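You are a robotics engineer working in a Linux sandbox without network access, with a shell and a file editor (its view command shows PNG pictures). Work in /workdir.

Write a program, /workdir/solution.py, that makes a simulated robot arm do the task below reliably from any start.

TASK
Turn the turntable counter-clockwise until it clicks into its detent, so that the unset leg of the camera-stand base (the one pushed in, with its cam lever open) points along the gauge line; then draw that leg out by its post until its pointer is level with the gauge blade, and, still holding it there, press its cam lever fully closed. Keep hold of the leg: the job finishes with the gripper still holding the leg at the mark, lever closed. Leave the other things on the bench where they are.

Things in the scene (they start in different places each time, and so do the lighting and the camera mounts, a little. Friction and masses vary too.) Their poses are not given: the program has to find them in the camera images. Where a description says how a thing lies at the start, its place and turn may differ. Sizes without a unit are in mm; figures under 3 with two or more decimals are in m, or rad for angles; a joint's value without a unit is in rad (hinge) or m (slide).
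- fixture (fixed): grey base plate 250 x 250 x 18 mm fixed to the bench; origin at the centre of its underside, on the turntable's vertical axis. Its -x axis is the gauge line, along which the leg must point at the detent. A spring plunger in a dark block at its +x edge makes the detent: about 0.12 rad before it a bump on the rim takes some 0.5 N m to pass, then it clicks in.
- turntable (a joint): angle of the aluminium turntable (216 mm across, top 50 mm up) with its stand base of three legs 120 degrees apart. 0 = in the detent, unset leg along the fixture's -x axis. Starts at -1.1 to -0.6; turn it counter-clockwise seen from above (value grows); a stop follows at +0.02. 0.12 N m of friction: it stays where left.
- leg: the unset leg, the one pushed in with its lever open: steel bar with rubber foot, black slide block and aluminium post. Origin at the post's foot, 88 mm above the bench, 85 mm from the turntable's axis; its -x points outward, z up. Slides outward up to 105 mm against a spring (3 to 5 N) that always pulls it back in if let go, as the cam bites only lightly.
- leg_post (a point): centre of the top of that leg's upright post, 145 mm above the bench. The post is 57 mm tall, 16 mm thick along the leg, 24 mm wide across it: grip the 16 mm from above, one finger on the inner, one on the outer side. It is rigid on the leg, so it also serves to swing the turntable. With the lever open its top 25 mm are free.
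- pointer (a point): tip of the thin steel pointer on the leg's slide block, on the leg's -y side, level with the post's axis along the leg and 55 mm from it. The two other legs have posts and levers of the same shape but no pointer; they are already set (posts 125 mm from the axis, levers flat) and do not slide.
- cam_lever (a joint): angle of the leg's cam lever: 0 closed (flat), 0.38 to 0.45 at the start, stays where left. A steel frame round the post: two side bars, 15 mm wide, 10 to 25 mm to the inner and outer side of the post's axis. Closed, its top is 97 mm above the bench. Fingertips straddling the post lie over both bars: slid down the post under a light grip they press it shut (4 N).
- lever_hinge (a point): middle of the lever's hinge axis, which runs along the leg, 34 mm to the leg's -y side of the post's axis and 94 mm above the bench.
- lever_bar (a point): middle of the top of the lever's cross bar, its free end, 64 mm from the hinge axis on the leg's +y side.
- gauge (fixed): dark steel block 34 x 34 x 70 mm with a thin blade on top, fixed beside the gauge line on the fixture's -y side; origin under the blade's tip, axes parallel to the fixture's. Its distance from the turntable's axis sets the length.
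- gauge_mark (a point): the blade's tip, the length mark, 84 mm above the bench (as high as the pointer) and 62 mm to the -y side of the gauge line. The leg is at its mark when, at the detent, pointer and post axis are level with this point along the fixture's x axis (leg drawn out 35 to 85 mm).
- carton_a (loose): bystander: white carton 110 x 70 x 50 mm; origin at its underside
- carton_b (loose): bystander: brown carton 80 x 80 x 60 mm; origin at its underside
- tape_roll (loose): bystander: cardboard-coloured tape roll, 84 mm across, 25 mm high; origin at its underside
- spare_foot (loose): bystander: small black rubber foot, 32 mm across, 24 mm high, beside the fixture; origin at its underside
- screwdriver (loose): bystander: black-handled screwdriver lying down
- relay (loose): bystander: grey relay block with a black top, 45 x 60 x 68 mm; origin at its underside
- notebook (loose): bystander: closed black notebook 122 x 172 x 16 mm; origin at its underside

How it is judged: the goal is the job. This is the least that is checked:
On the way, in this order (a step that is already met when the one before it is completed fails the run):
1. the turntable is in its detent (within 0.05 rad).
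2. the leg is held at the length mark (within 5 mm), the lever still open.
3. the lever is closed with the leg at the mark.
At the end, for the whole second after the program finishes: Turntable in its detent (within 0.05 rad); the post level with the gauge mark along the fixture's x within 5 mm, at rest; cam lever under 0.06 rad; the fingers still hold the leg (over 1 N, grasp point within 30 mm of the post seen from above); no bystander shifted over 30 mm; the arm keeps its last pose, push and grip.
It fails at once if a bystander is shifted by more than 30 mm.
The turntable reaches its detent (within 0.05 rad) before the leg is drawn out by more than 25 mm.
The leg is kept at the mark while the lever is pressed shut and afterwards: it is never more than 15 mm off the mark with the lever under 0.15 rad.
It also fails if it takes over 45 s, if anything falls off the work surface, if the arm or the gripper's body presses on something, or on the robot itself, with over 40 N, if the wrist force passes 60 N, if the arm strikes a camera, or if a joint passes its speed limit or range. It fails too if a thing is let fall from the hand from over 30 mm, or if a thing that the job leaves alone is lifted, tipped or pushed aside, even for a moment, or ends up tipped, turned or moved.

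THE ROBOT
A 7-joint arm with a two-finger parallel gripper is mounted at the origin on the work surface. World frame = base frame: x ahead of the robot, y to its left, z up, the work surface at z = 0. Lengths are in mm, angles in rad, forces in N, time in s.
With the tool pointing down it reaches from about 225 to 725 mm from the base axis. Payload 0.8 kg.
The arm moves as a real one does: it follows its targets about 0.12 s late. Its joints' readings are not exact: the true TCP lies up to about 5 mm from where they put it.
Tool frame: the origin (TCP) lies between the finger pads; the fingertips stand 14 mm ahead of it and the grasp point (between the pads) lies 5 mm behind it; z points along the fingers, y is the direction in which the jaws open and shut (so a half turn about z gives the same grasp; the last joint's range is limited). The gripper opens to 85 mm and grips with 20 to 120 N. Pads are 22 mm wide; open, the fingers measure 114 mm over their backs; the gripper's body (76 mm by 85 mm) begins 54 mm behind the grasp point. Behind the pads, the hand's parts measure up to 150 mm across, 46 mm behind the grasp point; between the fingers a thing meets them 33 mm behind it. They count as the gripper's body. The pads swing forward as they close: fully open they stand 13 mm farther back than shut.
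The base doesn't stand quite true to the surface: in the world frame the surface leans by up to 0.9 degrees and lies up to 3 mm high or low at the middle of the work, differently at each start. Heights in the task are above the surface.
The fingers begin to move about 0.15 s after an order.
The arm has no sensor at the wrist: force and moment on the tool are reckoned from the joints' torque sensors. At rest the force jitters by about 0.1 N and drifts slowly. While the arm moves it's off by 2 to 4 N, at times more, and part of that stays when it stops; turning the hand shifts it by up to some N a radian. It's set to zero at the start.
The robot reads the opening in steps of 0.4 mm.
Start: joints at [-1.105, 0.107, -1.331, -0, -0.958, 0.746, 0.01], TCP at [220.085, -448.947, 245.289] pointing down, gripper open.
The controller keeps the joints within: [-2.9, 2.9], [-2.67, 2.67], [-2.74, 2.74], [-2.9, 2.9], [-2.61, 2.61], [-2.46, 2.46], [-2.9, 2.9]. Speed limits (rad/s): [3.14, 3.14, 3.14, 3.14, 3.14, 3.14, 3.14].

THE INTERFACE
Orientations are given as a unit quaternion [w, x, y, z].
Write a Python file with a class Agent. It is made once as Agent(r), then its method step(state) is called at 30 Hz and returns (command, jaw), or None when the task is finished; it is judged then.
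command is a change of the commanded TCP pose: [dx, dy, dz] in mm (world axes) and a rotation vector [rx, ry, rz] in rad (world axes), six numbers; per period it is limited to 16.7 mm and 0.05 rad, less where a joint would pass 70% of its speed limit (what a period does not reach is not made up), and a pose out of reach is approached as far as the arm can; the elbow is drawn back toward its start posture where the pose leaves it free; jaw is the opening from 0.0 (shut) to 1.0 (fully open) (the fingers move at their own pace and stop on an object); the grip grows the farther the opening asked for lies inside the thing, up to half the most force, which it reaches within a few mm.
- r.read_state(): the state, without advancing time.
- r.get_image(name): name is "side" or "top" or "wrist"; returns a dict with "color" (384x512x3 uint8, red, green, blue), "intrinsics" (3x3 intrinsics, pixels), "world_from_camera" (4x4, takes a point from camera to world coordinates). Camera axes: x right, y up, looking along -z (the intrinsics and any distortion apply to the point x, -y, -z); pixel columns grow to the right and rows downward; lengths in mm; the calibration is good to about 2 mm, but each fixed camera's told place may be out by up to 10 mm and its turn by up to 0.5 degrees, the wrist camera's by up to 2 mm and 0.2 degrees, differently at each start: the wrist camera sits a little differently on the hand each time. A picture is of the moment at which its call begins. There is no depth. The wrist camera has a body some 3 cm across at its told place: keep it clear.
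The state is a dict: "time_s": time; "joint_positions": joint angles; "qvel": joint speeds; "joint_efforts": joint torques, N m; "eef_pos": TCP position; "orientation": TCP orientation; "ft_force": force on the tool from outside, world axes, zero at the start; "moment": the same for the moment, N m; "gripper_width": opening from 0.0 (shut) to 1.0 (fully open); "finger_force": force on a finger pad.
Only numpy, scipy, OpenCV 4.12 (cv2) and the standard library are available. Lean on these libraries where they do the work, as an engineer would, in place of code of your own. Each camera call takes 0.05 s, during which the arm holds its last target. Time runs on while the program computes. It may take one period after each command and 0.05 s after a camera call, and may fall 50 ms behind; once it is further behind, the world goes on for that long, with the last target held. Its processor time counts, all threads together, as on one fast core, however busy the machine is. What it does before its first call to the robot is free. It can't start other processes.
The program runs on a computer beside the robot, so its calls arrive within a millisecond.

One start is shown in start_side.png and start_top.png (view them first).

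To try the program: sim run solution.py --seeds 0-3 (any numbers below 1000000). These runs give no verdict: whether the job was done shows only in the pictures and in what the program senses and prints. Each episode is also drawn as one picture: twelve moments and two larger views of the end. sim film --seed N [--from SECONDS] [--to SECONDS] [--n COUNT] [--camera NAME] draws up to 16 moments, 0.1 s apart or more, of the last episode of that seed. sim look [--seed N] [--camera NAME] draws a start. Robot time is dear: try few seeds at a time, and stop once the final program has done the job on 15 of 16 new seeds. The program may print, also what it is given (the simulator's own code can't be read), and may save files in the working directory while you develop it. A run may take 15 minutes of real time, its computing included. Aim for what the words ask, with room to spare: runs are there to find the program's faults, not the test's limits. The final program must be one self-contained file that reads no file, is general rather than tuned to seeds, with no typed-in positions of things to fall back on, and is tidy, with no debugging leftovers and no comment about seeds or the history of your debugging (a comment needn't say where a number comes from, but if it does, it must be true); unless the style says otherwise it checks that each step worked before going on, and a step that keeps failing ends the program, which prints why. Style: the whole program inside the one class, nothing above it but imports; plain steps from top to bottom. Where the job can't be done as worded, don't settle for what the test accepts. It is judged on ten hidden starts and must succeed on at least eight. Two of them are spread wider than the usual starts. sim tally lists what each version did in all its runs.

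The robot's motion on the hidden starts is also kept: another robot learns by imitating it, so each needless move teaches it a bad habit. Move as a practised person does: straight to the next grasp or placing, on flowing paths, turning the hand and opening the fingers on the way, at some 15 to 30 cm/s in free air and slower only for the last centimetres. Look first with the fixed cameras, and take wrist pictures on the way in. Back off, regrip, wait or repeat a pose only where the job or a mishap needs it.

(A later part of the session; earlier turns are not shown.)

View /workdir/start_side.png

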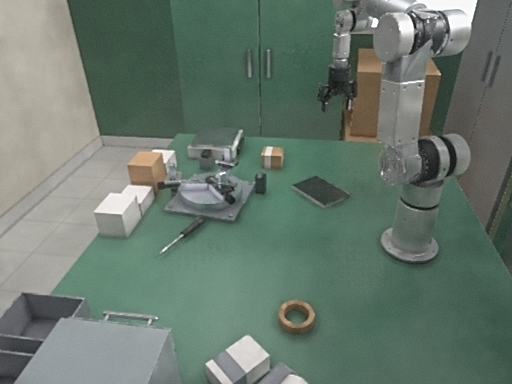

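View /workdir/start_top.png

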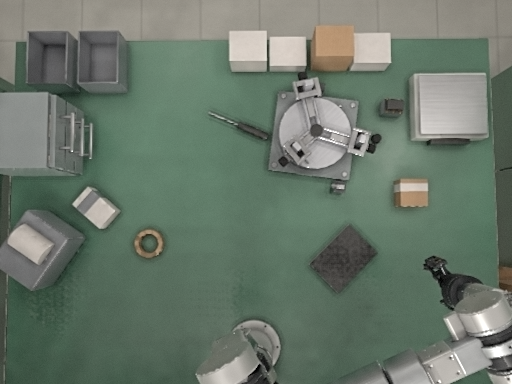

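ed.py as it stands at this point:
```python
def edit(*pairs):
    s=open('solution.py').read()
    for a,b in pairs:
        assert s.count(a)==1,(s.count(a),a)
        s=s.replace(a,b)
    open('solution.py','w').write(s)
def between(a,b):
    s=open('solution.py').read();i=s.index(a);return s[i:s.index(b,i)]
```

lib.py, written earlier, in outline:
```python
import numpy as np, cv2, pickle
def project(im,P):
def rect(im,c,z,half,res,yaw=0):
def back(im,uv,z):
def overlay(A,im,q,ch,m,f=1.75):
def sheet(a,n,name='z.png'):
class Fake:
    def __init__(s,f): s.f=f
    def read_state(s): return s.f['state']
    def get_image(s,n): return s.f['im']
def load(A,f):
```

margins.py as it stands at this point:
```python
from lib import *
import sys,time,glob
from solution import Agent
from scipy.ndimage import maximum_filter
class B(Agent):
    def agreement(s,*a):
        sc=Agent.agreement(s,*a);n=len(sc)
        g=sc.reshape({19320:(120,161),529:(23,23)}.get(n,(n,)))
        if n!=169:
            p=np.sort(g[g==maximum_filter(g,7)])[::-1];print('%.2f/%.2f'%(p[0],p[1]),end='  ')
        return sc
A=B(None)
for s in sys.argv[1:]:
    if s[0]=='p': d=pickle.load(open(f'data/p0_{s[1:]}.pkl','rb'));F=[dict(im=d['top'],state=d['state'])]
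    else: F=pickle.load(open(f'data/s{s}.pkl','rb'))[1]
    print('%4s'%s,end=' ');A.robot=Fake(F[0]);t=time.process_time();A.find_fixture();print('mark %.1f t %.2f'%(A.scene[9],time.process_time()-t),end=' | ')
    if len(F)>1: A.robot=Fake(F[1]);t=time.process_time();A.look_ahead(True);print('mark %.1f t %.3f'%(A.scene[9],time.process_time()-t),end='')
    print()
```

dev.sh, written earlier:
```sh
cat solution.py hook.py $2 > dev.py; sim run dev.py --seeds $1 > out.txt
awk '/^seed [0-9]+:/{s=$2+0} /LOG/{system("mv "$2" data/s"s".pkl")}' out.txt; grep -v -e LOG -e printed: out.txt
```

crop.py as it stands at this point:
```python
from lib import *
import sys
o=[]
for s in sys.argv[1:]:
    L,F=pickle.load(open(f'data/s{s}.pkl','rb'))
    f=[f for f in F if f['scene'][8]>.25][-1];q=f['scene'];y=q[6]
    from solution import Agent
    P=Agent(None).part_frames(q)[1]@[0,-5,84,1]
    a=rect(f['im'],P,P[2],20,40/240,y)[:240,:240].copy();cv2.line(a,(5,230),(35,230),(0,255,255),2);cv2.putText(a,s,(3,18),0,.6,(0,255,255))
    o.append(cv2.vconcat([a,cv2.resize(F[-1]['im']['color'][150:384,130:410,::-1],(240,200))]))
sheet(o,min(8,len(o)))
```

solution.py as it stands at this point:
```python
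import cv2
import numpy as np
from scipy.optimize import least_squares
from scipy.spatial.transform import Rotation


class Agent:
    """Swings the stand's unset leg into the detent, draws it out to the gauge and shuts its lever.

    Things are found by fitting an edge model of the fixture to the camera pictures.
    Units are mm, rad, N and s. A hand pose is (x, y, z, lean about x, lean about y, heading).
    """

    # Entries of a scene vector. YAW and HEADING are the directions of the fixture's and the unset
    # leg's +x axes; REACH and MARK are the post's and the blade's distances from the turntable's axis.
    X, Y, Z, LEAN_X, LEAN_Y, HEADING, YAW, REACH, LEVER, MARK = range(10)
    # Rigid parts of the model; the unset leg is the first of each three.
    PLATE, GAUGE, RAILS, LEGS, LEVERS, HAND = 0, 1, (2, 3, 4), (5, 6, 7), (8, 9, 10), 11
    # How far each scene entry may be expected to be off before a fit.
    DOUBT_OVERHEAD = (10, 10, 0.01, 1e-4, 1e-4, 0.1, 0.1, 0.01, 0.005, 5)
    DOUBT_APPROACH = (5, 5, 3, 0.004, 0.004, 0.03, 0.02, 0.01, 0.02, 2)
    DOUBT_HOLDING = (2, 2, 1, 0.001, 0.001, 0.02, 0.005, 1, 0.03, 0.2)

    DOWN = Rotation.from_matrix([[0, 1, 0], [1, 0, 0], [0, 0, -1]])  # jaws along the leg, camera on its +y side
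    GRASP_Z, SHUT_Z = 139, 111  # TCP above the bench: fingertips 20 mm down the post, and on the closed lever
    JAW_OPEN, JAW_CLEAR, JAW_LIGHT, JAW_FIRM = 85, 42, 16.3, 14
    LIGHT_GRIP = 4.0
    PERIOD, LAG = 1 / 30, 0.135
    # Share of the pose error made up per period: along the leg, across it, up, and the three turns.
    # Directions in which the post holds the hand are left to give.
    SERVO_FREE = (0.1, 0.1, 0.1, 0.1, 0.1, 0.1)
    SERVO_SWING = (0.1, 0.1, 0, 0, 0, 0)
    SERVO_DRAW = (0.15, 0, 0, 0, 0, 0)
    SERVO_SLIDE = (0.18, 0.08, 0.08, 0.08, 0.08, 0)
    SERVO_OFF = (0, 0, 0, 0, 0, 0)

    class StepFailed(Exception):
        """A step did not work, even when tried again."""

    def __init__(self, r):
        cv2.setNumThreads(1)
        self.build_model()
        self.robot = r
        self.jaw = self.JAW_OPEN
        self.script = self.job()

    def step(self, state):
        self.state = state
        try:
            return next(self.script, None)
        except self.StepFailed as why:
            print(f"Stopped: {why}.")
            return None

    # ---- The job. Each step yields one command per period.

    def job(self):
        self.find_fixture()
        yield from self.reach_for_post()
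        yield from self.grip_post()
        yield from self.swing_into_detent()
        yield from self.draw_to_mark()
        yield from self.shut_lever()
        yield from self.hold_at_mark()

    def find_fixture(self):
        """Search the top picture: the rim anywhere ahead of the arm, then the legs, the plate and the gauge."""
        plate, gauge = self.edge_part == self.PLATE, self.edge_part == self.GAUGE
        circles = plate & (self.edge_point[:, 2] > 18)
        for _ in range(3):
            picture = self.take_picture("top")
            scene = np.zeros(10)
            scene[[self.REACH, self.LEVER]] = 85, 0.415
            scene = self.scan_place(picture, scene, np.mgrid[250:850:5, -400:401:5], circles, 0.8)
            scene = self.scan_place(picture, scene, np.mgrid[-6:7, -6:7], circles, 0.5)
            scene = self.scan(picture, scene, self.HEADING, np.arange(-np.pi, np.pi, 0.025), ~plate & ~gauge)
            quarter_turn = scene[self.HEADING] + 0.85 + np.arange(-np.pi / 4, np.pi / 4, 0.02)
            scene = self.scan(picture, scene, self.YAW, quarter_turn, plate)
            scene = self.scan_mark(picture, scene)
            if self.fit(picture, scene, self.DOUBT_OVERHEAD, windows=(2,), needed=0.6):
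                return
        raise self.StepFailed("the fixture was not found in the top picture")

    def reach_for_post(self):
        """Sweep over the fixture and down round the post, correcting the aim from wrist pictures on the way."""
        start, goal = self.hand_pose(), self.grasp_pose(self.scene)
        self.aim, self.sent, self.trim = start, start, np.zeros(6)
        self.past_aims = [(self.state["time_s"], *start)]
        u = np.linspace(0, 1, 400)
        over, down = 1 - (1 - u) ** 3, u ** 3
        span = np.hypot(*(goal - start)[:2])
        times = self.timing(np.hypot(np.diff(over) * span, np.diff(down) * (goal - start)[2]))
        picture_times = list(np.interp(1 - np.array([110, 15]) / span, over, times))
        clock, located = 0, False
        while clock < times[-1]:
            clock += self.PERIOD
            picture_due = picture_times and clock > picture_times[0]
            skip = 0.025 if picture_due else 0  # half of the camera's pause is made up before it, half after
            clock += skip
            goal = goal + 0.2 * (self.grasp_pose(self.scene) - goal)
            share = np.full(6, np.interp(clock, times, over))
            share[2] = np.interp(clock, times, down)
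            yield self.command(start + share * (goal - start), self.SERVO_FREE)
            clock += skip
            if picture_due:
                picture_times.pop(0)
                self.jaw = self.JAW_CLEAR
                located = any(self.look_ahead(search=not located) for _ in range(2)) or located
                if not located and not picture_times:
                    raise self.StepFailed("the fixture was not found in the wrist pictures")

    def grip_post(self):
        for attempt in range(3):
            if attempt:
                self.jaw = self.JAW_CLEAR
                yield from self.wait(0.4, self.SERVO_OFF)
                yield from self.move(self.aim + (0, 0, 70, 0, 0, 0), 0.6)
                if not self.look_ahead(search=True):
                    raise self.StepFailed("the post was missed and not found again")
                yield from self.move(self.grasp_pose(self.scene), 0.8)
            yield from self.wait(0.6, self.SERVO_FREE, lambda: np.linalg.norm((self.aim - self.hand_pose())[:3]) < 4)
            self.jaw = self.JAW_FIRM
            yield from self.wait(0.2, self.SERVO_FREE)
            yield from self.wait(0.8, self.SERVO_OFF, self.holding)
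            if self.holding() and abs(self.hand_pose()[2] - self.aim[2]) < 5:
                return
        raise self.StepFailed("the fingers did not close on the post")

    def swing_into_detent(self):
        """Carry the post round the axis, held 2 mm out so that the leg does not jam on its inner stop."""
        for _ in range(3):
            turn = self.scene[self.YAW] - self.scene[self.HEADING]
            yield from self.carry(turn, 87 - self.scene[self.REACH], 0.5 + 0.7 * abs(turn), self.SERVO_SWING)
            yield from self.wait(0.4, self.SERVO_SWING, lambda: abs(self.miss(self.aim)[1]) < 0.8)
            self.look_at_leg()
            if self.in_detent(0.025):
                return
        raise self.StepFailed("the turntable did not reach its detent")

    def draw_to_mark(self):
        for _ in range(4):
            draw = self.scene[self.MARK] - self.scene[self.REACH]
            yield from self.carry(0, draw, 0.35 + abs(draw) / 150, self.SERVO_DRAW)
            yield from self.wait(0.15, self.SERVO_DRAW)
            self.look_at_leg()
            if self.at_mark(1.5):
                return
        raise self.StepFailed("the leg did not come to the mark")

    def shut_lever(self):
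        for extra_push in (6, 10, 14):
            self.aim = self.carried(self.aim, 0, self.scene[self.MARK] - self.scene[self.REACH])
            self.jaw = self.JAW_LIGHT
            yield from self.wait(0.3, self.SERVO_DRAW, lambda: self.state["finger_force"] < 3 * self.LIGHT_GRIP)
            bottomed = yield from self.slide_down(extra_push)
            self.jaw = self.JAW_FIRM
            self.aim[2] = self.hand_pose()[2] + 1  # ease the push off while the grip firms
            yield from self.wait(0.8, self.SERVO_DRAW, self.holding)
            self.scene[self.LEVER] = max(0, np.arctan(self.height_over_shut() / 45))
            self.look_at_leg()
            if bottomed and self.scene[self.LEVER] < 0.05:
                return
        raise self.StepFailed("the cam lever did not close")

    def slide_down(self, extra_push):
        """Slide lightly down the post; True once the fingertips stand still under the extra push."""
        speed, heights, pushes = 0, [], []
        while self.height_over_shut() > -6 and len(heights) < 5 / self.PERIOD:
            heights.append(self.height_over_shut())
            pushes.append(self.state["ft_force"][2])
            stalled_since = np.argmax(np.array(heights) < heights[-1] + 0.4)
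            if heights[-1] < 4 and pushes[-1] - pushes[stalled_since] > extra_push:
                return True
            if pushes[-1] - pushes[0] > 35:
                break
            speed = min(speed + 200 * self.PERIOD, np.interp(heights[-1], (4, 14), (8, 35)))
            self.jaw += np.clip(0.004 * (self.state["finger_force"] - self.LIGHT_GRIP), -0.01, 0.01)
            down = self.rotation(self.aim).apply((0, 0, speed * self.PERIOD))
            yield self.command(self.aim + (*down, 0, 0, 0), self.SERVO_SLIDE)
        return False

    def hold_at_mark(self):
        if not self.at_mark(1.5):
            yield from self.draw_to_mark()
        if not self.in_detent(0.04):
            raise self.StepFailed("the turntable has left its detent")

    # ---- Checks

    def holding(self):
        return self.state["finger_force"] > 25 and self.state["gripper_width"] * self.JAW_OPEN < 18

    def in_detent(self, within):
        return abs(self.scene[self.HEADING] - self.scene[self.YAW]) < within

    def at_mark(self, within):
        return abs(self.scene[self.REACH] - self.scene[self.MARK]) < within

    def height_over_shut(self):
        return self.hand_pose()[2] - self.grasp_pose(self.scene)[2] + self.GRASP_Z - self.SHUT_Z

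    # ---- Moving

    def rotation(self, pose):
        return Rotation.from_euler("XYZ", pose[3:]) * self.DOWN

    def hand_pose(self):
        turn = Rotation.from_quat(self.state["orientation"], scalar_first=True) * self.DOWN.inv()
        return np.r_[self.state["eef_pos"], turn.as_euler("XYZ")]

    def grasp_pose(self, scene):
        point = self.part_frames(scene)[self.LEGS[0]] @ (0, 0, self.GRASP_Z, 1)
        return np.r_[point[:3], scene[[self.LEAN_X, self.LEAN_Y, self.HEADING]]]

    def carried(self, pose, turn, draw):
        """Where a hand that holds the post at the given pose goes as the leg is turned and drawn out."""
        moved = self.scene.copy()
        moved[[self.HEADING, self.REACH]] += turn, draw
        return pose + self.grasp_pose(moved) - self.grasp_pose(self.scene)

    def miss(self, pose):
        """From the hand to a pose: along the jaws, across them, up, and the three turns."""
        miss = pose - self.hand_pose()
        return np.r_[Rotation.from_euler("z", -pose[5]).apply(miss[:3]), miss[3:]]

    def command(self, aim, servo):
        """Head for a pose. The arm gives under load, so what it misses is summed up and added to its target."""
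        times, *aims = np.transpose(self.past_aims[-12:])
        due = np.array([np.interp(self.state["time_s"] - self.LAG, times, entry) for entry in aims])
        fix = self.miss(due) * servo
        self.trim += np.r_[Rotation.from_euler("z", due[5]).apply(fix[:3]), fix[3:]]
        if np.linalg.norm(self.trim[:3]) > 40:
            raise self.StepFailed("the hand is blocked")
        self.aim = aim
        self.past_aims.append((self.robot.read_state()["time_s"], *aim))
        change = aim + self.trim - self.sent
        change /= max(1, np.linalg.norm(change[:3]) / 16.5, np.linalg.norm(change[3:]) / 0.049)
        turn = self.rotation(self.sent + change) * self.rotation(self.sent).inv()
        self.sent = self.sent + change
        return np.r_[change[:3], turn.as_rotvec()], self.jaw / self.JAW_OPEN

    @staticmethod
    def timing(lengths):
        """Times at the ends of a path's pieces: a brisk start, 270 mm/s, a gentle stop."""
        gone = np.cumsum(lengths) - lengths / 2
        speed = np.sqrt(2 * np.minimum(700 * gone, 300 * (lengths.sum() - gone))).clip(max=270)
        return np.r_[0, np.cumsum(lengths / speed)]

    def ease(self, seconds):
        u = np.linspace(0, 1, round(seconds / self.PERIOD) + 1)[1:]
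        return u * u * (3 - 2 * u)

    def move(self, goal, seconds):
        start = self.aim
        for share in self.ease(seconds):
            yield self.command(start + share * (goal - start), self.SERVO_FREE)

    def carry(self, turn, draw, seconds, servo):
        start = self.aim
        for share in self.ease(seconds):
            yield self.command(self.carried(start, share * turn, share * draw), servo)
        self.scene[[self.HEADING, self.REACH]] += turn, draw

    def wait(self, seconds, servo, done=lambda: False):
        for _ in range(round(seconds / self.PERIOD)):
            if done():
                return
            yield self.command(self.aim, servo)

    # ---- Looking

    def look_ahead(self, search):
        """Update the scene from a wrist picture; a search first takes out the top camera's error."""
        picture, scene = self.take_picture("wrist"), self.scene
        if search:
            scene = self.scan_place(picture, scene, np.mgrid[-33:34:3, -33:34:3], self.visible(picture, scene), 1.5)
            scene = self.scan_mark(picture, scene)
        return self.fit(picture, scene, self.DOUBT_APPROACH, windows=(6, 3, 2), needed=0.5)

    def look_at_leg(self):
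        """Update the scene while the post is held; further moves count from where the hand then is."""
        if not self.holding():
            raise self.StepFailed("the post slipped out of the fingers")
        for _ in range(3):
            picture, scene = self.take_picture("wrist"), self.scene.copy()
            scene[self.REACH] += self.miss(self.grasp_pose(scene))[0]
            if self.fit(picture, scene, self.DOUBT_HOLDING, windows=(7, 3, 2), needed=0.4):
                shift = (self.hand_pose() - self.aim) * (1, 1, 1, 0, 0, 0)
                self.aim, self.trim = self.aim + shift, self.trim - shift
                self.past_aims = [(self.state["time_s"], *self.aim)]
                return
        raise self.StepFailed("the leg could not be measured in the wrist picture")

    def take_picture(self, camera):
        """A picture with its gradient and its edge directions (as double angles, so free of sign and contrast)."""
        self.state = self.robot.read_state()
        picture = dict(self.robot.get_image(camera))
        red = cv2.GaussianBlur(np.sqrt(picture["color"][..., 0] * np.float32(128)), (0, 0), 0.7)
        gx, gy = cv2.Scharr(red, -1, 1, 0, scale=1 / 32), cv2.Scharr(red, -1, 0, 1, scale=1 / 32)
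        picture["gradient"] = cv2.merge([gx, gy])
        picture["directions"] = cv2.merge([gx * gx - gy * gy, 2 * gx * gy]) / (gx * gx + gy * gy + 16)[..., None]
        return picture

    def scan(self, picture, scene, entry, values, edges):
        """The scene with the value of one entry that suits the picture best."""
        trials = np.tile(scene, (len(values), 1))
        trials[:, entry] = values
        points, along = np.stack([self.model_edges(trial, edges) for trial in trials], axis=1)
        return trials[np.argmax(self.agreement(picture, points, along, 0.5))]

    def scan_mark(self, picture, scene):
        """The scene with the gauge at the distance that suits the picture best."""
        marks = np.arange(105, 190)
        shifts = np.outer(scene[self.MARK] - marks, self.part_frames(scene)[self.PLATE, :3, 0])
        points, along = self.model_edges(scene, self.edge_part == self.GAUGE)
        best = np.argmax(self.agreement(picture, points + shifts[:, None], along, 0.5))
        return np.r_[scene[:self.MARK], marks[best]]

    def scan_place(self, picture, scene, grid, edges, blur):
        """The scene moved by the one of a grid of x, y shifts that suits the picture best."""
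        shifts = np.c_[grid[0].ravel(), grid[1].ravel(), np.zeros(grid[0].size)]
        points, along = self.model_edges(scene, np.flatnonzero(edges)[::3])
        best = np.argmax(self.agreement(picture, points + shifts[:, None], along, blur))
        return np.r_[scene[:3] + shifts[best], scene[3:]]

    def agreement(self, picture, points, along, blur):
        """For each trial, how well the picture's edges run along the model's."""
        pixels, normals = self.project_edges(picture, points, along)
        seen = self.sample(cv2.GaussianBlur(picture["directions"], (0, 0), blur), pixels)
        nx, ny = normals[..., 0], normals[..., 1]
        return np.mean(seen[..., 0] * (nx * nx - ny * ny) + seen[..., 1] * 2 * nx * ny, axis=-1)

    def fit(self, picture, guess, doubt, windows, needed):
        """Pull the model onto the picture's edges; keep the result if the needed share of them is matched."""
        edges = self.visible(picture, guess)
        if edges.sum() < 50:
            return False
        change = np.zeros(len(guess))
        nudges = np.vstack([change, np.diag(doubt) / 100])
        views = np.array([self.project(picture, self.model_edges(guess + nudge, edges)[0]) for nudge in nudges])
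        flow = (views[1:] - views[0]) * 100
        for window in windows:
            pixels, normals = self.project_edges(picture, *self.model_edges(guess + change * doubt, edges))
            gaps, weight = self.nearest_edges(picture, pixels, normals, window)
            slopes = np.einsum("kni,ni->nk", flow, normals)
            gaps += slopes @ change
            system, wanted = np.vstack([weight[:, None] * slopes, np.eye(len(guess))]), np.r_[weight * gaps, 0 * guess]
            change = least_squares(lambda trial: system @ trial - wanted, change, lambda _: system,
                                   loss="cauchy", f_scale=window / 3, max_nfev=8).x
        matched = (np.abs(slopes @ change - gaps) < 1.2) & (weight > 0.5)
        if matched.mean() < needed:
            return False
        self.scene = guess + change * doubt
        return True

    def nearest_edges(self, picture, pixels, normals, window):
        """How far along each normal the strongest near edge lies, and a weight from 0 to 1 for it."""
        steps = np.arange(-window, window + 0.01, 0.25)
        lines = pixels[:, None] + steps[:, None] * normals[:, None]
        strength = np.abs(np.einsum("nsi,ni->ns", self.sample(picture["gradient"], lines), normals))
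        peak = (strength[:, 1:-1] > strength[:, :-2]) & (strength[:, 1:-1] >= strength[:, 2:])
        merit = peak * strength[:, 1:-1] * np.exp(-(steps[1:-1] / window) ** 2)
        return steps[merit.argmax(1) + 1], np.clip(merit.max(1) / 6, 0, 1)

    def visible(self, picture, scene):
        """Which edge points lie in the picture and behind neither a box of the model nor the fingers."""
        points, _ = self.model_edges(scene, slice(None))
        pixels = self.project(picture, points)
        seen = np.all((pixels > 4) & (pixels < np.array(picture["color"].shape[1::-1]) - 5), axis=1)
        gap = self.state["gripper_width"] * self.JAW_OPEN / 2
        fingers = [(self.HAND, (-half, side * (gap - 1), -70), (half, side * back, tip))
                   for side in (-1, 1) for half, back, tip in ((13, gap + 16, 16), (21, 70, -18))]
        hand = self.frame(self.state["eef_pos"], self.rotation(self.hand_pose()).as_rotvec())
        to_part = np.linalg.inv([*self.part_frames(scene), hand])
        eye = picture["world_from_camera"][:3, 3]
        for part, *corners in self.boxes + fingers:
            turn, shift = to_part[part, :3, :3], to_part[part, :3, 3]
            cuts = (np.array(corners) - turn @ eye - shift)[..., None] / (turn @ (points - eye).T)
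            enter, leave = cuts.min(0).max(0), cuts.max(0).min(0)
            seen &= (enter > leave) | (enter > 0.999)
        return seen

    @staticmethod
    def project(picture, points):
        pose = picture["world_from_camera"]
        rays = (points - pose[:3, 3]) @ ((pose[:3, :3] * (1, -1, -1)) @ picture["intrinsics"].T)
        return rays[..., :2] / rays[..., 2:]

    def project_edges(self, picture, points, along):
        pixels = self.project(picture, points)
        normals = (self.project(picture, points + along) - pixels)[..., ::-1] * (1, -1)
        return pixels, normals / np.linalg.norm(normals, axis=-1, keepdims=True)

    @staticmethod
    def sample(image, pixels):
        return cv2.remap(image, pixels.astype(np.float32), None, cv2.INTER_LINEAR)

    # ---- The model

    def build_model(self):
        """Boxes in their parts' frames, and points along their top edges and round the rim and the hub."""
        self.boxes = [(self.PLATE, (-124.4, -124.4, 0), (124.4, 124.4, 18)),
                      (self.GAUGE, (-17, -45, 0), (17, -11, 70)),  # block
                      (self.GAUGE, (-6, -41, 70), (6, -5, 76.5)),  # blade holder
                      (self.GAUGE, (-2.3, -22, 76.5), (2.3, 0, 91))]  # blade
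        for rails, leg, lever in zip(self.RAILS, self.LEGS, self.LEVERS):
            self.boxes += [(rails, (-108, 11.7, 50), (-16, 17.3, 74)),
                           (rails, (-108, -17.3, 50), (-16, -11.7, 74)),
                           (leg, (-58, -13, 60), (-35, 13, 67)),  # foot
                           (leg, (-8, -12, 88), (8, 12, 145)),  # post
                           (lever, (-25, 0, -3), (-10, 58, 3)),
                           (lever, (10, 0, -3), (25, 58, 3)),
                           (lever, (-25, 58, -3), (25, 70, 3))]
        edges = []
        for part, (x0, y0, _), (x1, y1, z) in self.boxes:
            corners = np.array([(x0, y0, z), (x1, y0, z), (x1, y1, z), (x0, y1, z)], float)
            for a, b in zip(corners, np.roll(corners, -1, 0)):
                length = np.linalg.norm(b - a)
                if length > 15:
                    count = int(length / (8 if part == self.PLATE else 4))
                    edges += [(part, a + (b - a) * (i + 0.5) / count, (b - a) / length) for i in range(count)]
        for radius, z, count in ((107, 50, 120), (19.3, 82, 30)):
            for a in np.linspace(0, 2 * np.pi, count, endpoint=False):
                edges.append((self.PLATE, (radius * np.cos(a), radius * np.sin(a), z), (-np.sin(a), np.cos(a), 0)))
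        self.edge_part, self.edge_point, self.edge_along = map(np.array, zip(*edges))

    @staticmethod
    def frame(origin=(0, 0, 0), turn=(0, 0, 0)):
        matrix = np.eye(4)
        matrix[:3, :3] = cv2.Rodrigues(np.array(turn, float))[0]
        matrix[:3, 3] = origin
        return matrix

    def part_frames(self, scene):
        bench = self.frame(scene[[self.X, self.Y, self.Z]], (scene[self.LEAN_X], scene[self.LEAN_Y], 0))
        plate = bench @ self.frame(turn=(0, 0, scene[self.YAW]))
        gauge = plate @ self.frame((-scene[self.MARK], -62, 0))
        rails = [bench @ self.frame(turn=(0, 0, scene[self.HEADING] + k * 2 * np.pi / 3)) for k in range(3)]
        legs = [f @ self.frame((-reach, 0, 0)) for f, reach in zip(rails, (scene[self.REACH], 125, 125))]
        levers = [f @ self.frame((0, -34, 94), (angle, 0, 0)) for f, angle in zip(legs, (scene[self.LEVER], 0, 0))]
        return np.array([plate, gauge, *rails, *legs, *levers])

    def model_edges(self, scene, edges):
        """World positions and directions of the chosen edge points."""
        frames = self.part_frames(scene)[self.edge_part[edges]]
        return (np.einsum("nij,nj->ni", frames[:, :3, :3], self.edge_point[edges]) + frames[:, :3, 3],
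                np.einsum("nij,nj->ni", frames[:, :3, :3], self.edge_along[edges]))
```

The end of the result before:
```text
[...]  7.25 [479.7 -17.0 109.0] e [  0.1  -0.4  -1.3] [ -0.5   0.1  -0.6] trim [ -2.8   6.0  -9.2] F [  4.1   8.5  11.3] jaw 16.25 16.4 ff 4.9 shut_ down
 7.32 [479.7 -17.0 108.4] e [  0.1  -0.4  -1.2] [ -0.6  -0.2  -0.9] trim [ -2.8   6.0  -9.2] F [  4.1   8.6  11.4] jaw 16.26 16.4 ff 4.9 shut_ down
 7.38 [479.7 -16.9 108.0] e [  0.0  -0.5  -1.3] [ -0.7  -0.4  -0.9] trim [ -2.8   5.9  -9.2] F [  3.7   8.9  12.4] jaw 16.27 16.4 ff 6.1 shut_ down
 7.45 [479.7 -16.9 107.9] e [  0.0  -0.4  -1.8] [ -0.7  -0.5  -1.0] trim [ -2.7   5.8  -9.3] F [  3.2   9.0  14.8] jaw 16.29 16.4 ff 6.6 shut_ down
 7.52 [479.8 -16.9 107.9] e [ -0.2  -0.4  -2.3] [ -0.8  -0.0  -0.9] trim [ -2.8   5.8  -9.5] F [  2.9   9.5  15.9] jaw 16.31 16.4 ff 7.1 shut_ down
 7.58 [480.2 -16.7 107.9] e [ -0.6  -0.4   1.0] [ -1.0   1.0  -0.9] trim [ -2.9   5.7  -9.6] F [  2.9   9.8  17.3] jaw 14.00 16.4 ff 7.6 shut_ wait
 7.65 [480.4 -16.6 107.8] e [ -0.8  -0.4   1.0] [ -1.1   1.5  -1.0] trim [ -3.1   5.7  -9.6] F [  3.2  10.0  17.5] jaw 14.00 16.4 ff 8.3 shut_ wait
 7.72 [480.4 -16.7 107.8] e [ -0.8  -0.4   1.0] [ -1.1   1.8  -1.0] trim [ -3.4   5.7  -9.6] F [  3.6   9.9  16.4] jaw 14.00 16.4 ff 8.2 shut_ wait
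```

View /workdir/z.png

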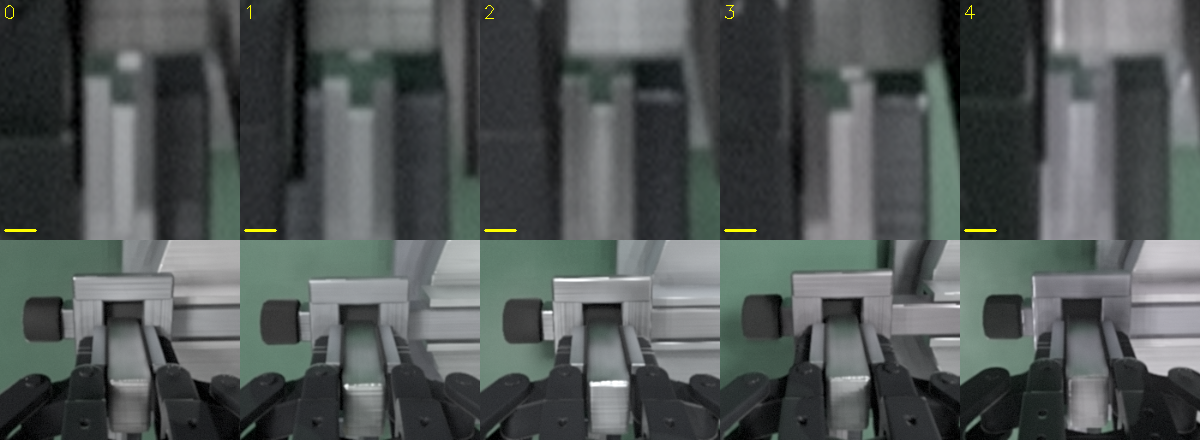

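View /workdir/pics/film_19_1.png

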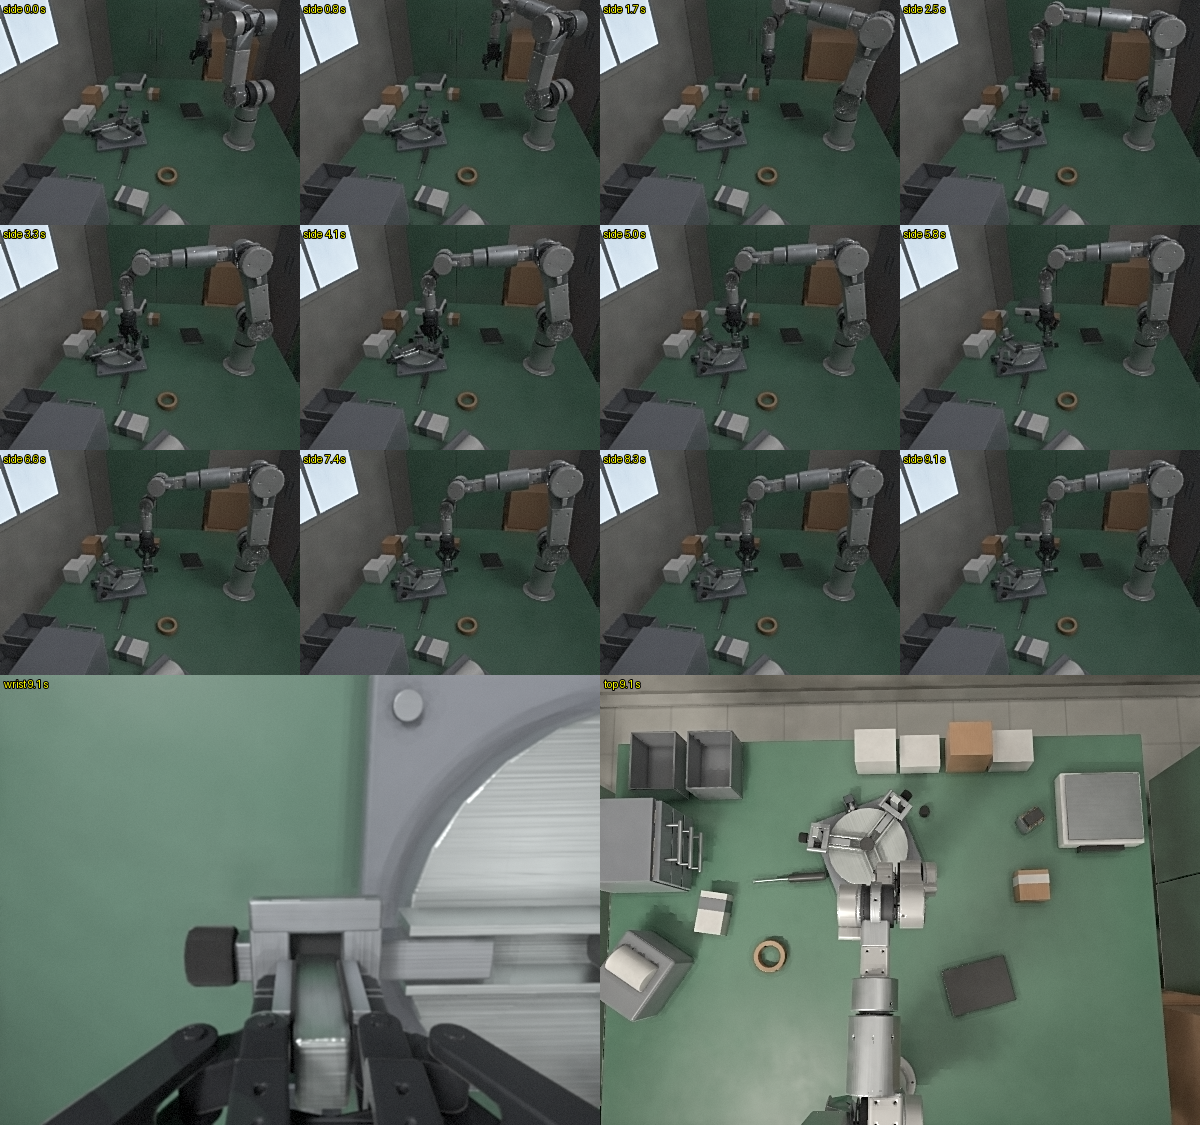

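```bash
cd /workdir; cat > e2.py <<'E'
from ed import *
edit((between('    def scan_mark','    def scan_place'),'''    def scan_mark(self, picture, scene):
        """The scene with the gauge at the distance that suits this and the earlier pictures best."""
        shifts = np.outer(scene[self.MARK] - self.MARKS, self.part_frames(scene)[self.PLATE, :3, 0])
        points, along = self.model_edges(scene, self.edge_part == self.GAUGE)
        self.mark_votes += self.agreement(picture, points + shifts[:, None], along, 0.5)
        return np.r_[scene[:self.MARK], self.MARKS[np.argmax(self.mark_votes)]]

'''),
('''0.005, 1, 0.03, 0.2)
''','''0.005, 1, 0.03, 0.2)
    MARKS = np.arange(105, 190)  # distances from the axis at which the gauge is sought
'''),
('''            scene = np.zeros(10)
''','''            self.mark_votes = np.zeros(len(self.MARKS))
            scene = np.zeros(10)
'''),
('''            quarter_turn =''','''            # The square plate looks alike every quarter turn; the detent lies 0.6 to 1.1 rad ahead of the leg.
            quarter_turn ='''),
('''            scene = self.scan_mark(picture, scene)
        return self.fit(picture, scene, self.DOUBT_APPROACH, windows=(6, 3, 2), needed=0.5)
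''','''        if not self.fit(picture, scene, self.DOUBT_APPROACH, windows=(6, 3), needed=0.45):
            return False
        return self.fit(picture, self.scan_mark(picture, self.scene), self.DOUBT_APPROACH, windows=(2, 2), needed=0.5)
'''),
('''        times = self.timing(np.hypot(np.diff(over) * span, np.diff(down) * (goal - start)[2]))
''','''        paced_span = max(span, 230 * abs(goal[5] - start[5]))  # a long turn of the hand slows a short way
        times = self.timing(np.hypot(np.diff(over) * paced_span, np.diff(down) * (goal[2] - start[2])))
'''),
('while clock < times[-1]:','while clock < times[-1] and not self.knocked():'),
(between('                self.jaw = self.JAW_CLEAR\n                located','    def grip_post'),'''                located |= any(self.look_ahead(search=not located) for _ in range(2))
            if not picture_times:
                if not located:
                    raise self.StepFailed("the fixture was not found in the wrist pictures")
                self.jaw = self.JAW_CLEAR

'''),
('''    def grip_post(self):
''','''    def grip_post(self):
        """Close on the post's top; after a miss, rise, look again and come back down."""
'''),
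('''lambda: np.linalg.norm((self.aim - self.hand_pose())[:3]) < 4)
''','''lambda: self.arrived() or self.knocked())
            if self.knocked():
                continue
'''),
('self.holding() and abs(self.hand_pose()[2] - self.aim[2]) < 5','self.holding() and self.arrived(7)'),
('self.arrived() or','self.arrived(4) or'),
('''    def holding(self):''','''    def arrived(self, within):
        return np.linalg.norm(self.miss(self.aim)[:3]) < within

    def knocked(self):
        return self.state["ft_force"][2] > 12

    def holding(self):'''),
('''            self.aim[2] = self.hand_pose()[2] + 1  # ease the push off while the grip firms
''','''            self.aim[2] = self.hand_pose()[2] + 3  # ease the push off while the grip firms
            yield from self.wait(0.35, self.SERVO_DRAW)
'''),
('heights[-1] < 4 and','heights[-1] < 6 and'),
('''    def draw_to_mark(self):
''','''    def draw_to_mark(self):
        """Draw the leg out along the gauge line until the wrist picture shows it level with the blade."""
'''),
('''    def shut_lever(self):
''','''    def shut_lever(self):
        """Loosen the grip, press the lever flat with the fingertips and grip firmly again."""
'''),
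('''        if not self.at_mark(1.5):
''','''        """Make sure that the pressing has moved neither the leg nor the turntable; the grip stays on."""
        if not self.at_mark(2.5):
'''),
('if self.at_mark(1.5):','if self.at_mark(2):'),
)
E
python3 e2.py
cat > summ.py <<'E'
from lib import *
import sys,itertools
from solution import Agent
A=Agent(None)
for s in sys.argv[1:]:
    L,F=pickle.load(open(f'data/s{s}.pkl','rb'));q=F[-1]['scene']
    fr=[]
    for f in F: _,ch,m=matches(A,f);fr.append(m.sum()/ch.sum())
    S=[l for l in L if l['phase'].startswith('shut')];u=-np.array([np.cos(q[6]),np.sin(q[6]),0])
    d=[(l['eef_pos']-L[-1]['eef_pos'])@u+q[7]-q[9] for l in S] or [np.nan]
    A.scene=q;R=[l['ft_force'][2] for l in L if l['phase'].startswith('reach')]
    print('%4s t%.1f pics%d xy %.0f,%.0f yaw%5.2f th0%5.2f | det%6.3f mark %.0f(top%+.1f) off%5.1f slide[%4.1f %4.1f] lever%6.3f h%4.1f grip%3.0f Fz%3.0f freeFz%4.1f q7%5.2f'%(s,L[-1]['time_s'],len(F),q[0],q[1],q[6],F[0]['scene'][5]-q[6],q[5]-q[6],q[9],F[0]['scene'][9]-q[9],q[7]-q[9],min(d),max(d),q[8],A.height_over_shut(),L[-1]['finger_force'],L[-1]['ft_force'][2],max(R),min(l['joint_positions'][6] for l in L)),np.round(fr,2))
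E
bash dev.sh 5-10 | grep -v drawn; python3 summ.py {5..10}; python3 margins.py {5..10}; python3 crop.py {5..10}
```

View /workdir/z.png

```text
seed 5: ran (9.62 s, 0.19 s of it while the program computed)
  peaks (forces smoothed over 0.04 s; joint_speed as a share of its limit): {'wrist_N': 16.48, 'joint_speed': 0.46}
seed 6: ran (11.71 s, 0.17 s of it while the program computed)
  peaks (forces smoothed over 0.04 s; joint_speed as a share of its limit): {'wrist_N': 17.18, 'joint_speed': 0.41}
seed 7: ran (9.53 s, 0.2 s of it while the program computed)
  peaks (forces smoothed over 0.04 s; joint_speed as a share of its limit): {'wrist_N': 15.87, 'joint_speed': 0.37}
seed 8: ran (10.85 s, 0.17 s of it while the program computed)
  peaks (forces smoothed over 0.04 s; joint_speed as a share of its limit): {'wrist_N': 36.57, 'joint_speed': 0.46}
seed 9: ran (9.42 s, 0.23 s of it while the program computed)
  peaks (forces smoothed over 0.04 s; joint_speed as a share of its limit): {'wrist_N': 16.19, 'joint_speed': 0.48}
seed 10: ran (9.28 s, 0.22 s of it while the program computed)
  peaks (forces smoothed over 0.04 s; joint_speed as a share of its limit): {'wrist_N': 17.59, 'joint_speed': 0.41}
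6 run
   5 t8.3 pics8 xy 590,-51 yaw-0.17 th0-1.09 | det 0.010 mark 167(top-0.0) off  0.6 slide[-2.2  0.6] lever 0.020 h 0.9 grip 59 Fz  3 freeFz 1.7 q7-1.52 [0.84 0.72 0.73 0.77 0.77 0.71 0.69 0.64]
   6 t10.4 pics10 xy 569,37 yaw-0.09 th0-0.77 | det 0.001 mark 121(top-0.3) off  1.4 slide[-2.6  3.0] lever-0.041 h-3.1 grip 60 Fz  1 freeFz 1.6 q7-1.41 [0.8  0.77 0.78 0.79 0.79 0.67 0.65 0.57 0.57 0.61]
   7 t8.2 pics8 xy 605,104 yaw-0.21 th0-0.71 | det 0.019 mark 155(top-10.9) off  0.3 slide[-1.0  1.1] lever 0.003 h 0.9 grip 61 Fz  7 freeFz 1.7 q7-1.15 [0.8  0.69 0.76 0.81 0.81 0.66 0.69 0.65]
   8 t9.5 pics9 xy 584,99 yaw 0.25 th0-1.07 | det 0.001 mark 128(top-1.5) off  1.1 slide[-7.2  4.1] lever 0.005 h-1.4 grip 59 Fz  8 freeFz 1.3 q7-1.66 [0.86 0.67 0.68 0.77 0.76 0.7  0.67 0.73 0.67]
   9 t8.1 pics8 xy 584,-17 yaw 0.23 th0-1.10 | det 0.008 mark 134(top+0.0) off  1.0 slide[-1.4  2.5] lever 0.009 h-0.3 grip 59 Fz  3 freeFz 0.5 q7-1.93 [0.81 0.68 0.7  0.69 0.72 0.7  0.73 0.62]
  10 t7.9 pics8 xy 652,-72 yaw-0.27 th0-0.90 | det 0.016 mark 144(top-0.3) off  0.9 slide[-0.6  0.9] lever 0.018 h 1.9 grip 61 Fz  9 freeFz 1.5 q7-1.39 [0.84 0.77 0.8  0.8  0.79 0.68 0.55 0.61]
   5 0.51/0.16  0.35/0.22  0.55/0.34  0.41/0.25  mark 166.6 t 0.24 | 0.27/0.09  0.52/0.26  mark 166.4 t 0.041
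   6 0.50/0.16  0.31/0.17  0.57/0.37  0.37/0.33  mark 120.3 t 0.25 | 0.37/0.07  0.56/0.29  mark 119.9 t 0.030
   7 0.54/0.19  0.34/0.19  0.60/0.39  0.44/0.43  mark 144.3 t 0.19 | 0.35/0.08  0.46/0.25  mark 154.1 t 0.034
   8 0.59/0.15  0.37/0.19  0.64/0.43  0.42/0.34  mark 126.6 t 0.19 | 0.34/0.08  0.42/0.26  mark 125.8 t 0.031
   9 0.51/0.16  0.33/0.19  0.59/0.33  0.47/0.30  mark 133.9 t 0.19 | 0.28/0.07  0.48/0.30  mark 133.3 t 0.031
  10 0.52/0.18  0.35/0.22  0.60/0.38  0.34/0.25  mark 143.6 t 0.19 | 0.33/0.12  0.56/0.33  mark 143.6 t 0.034
```

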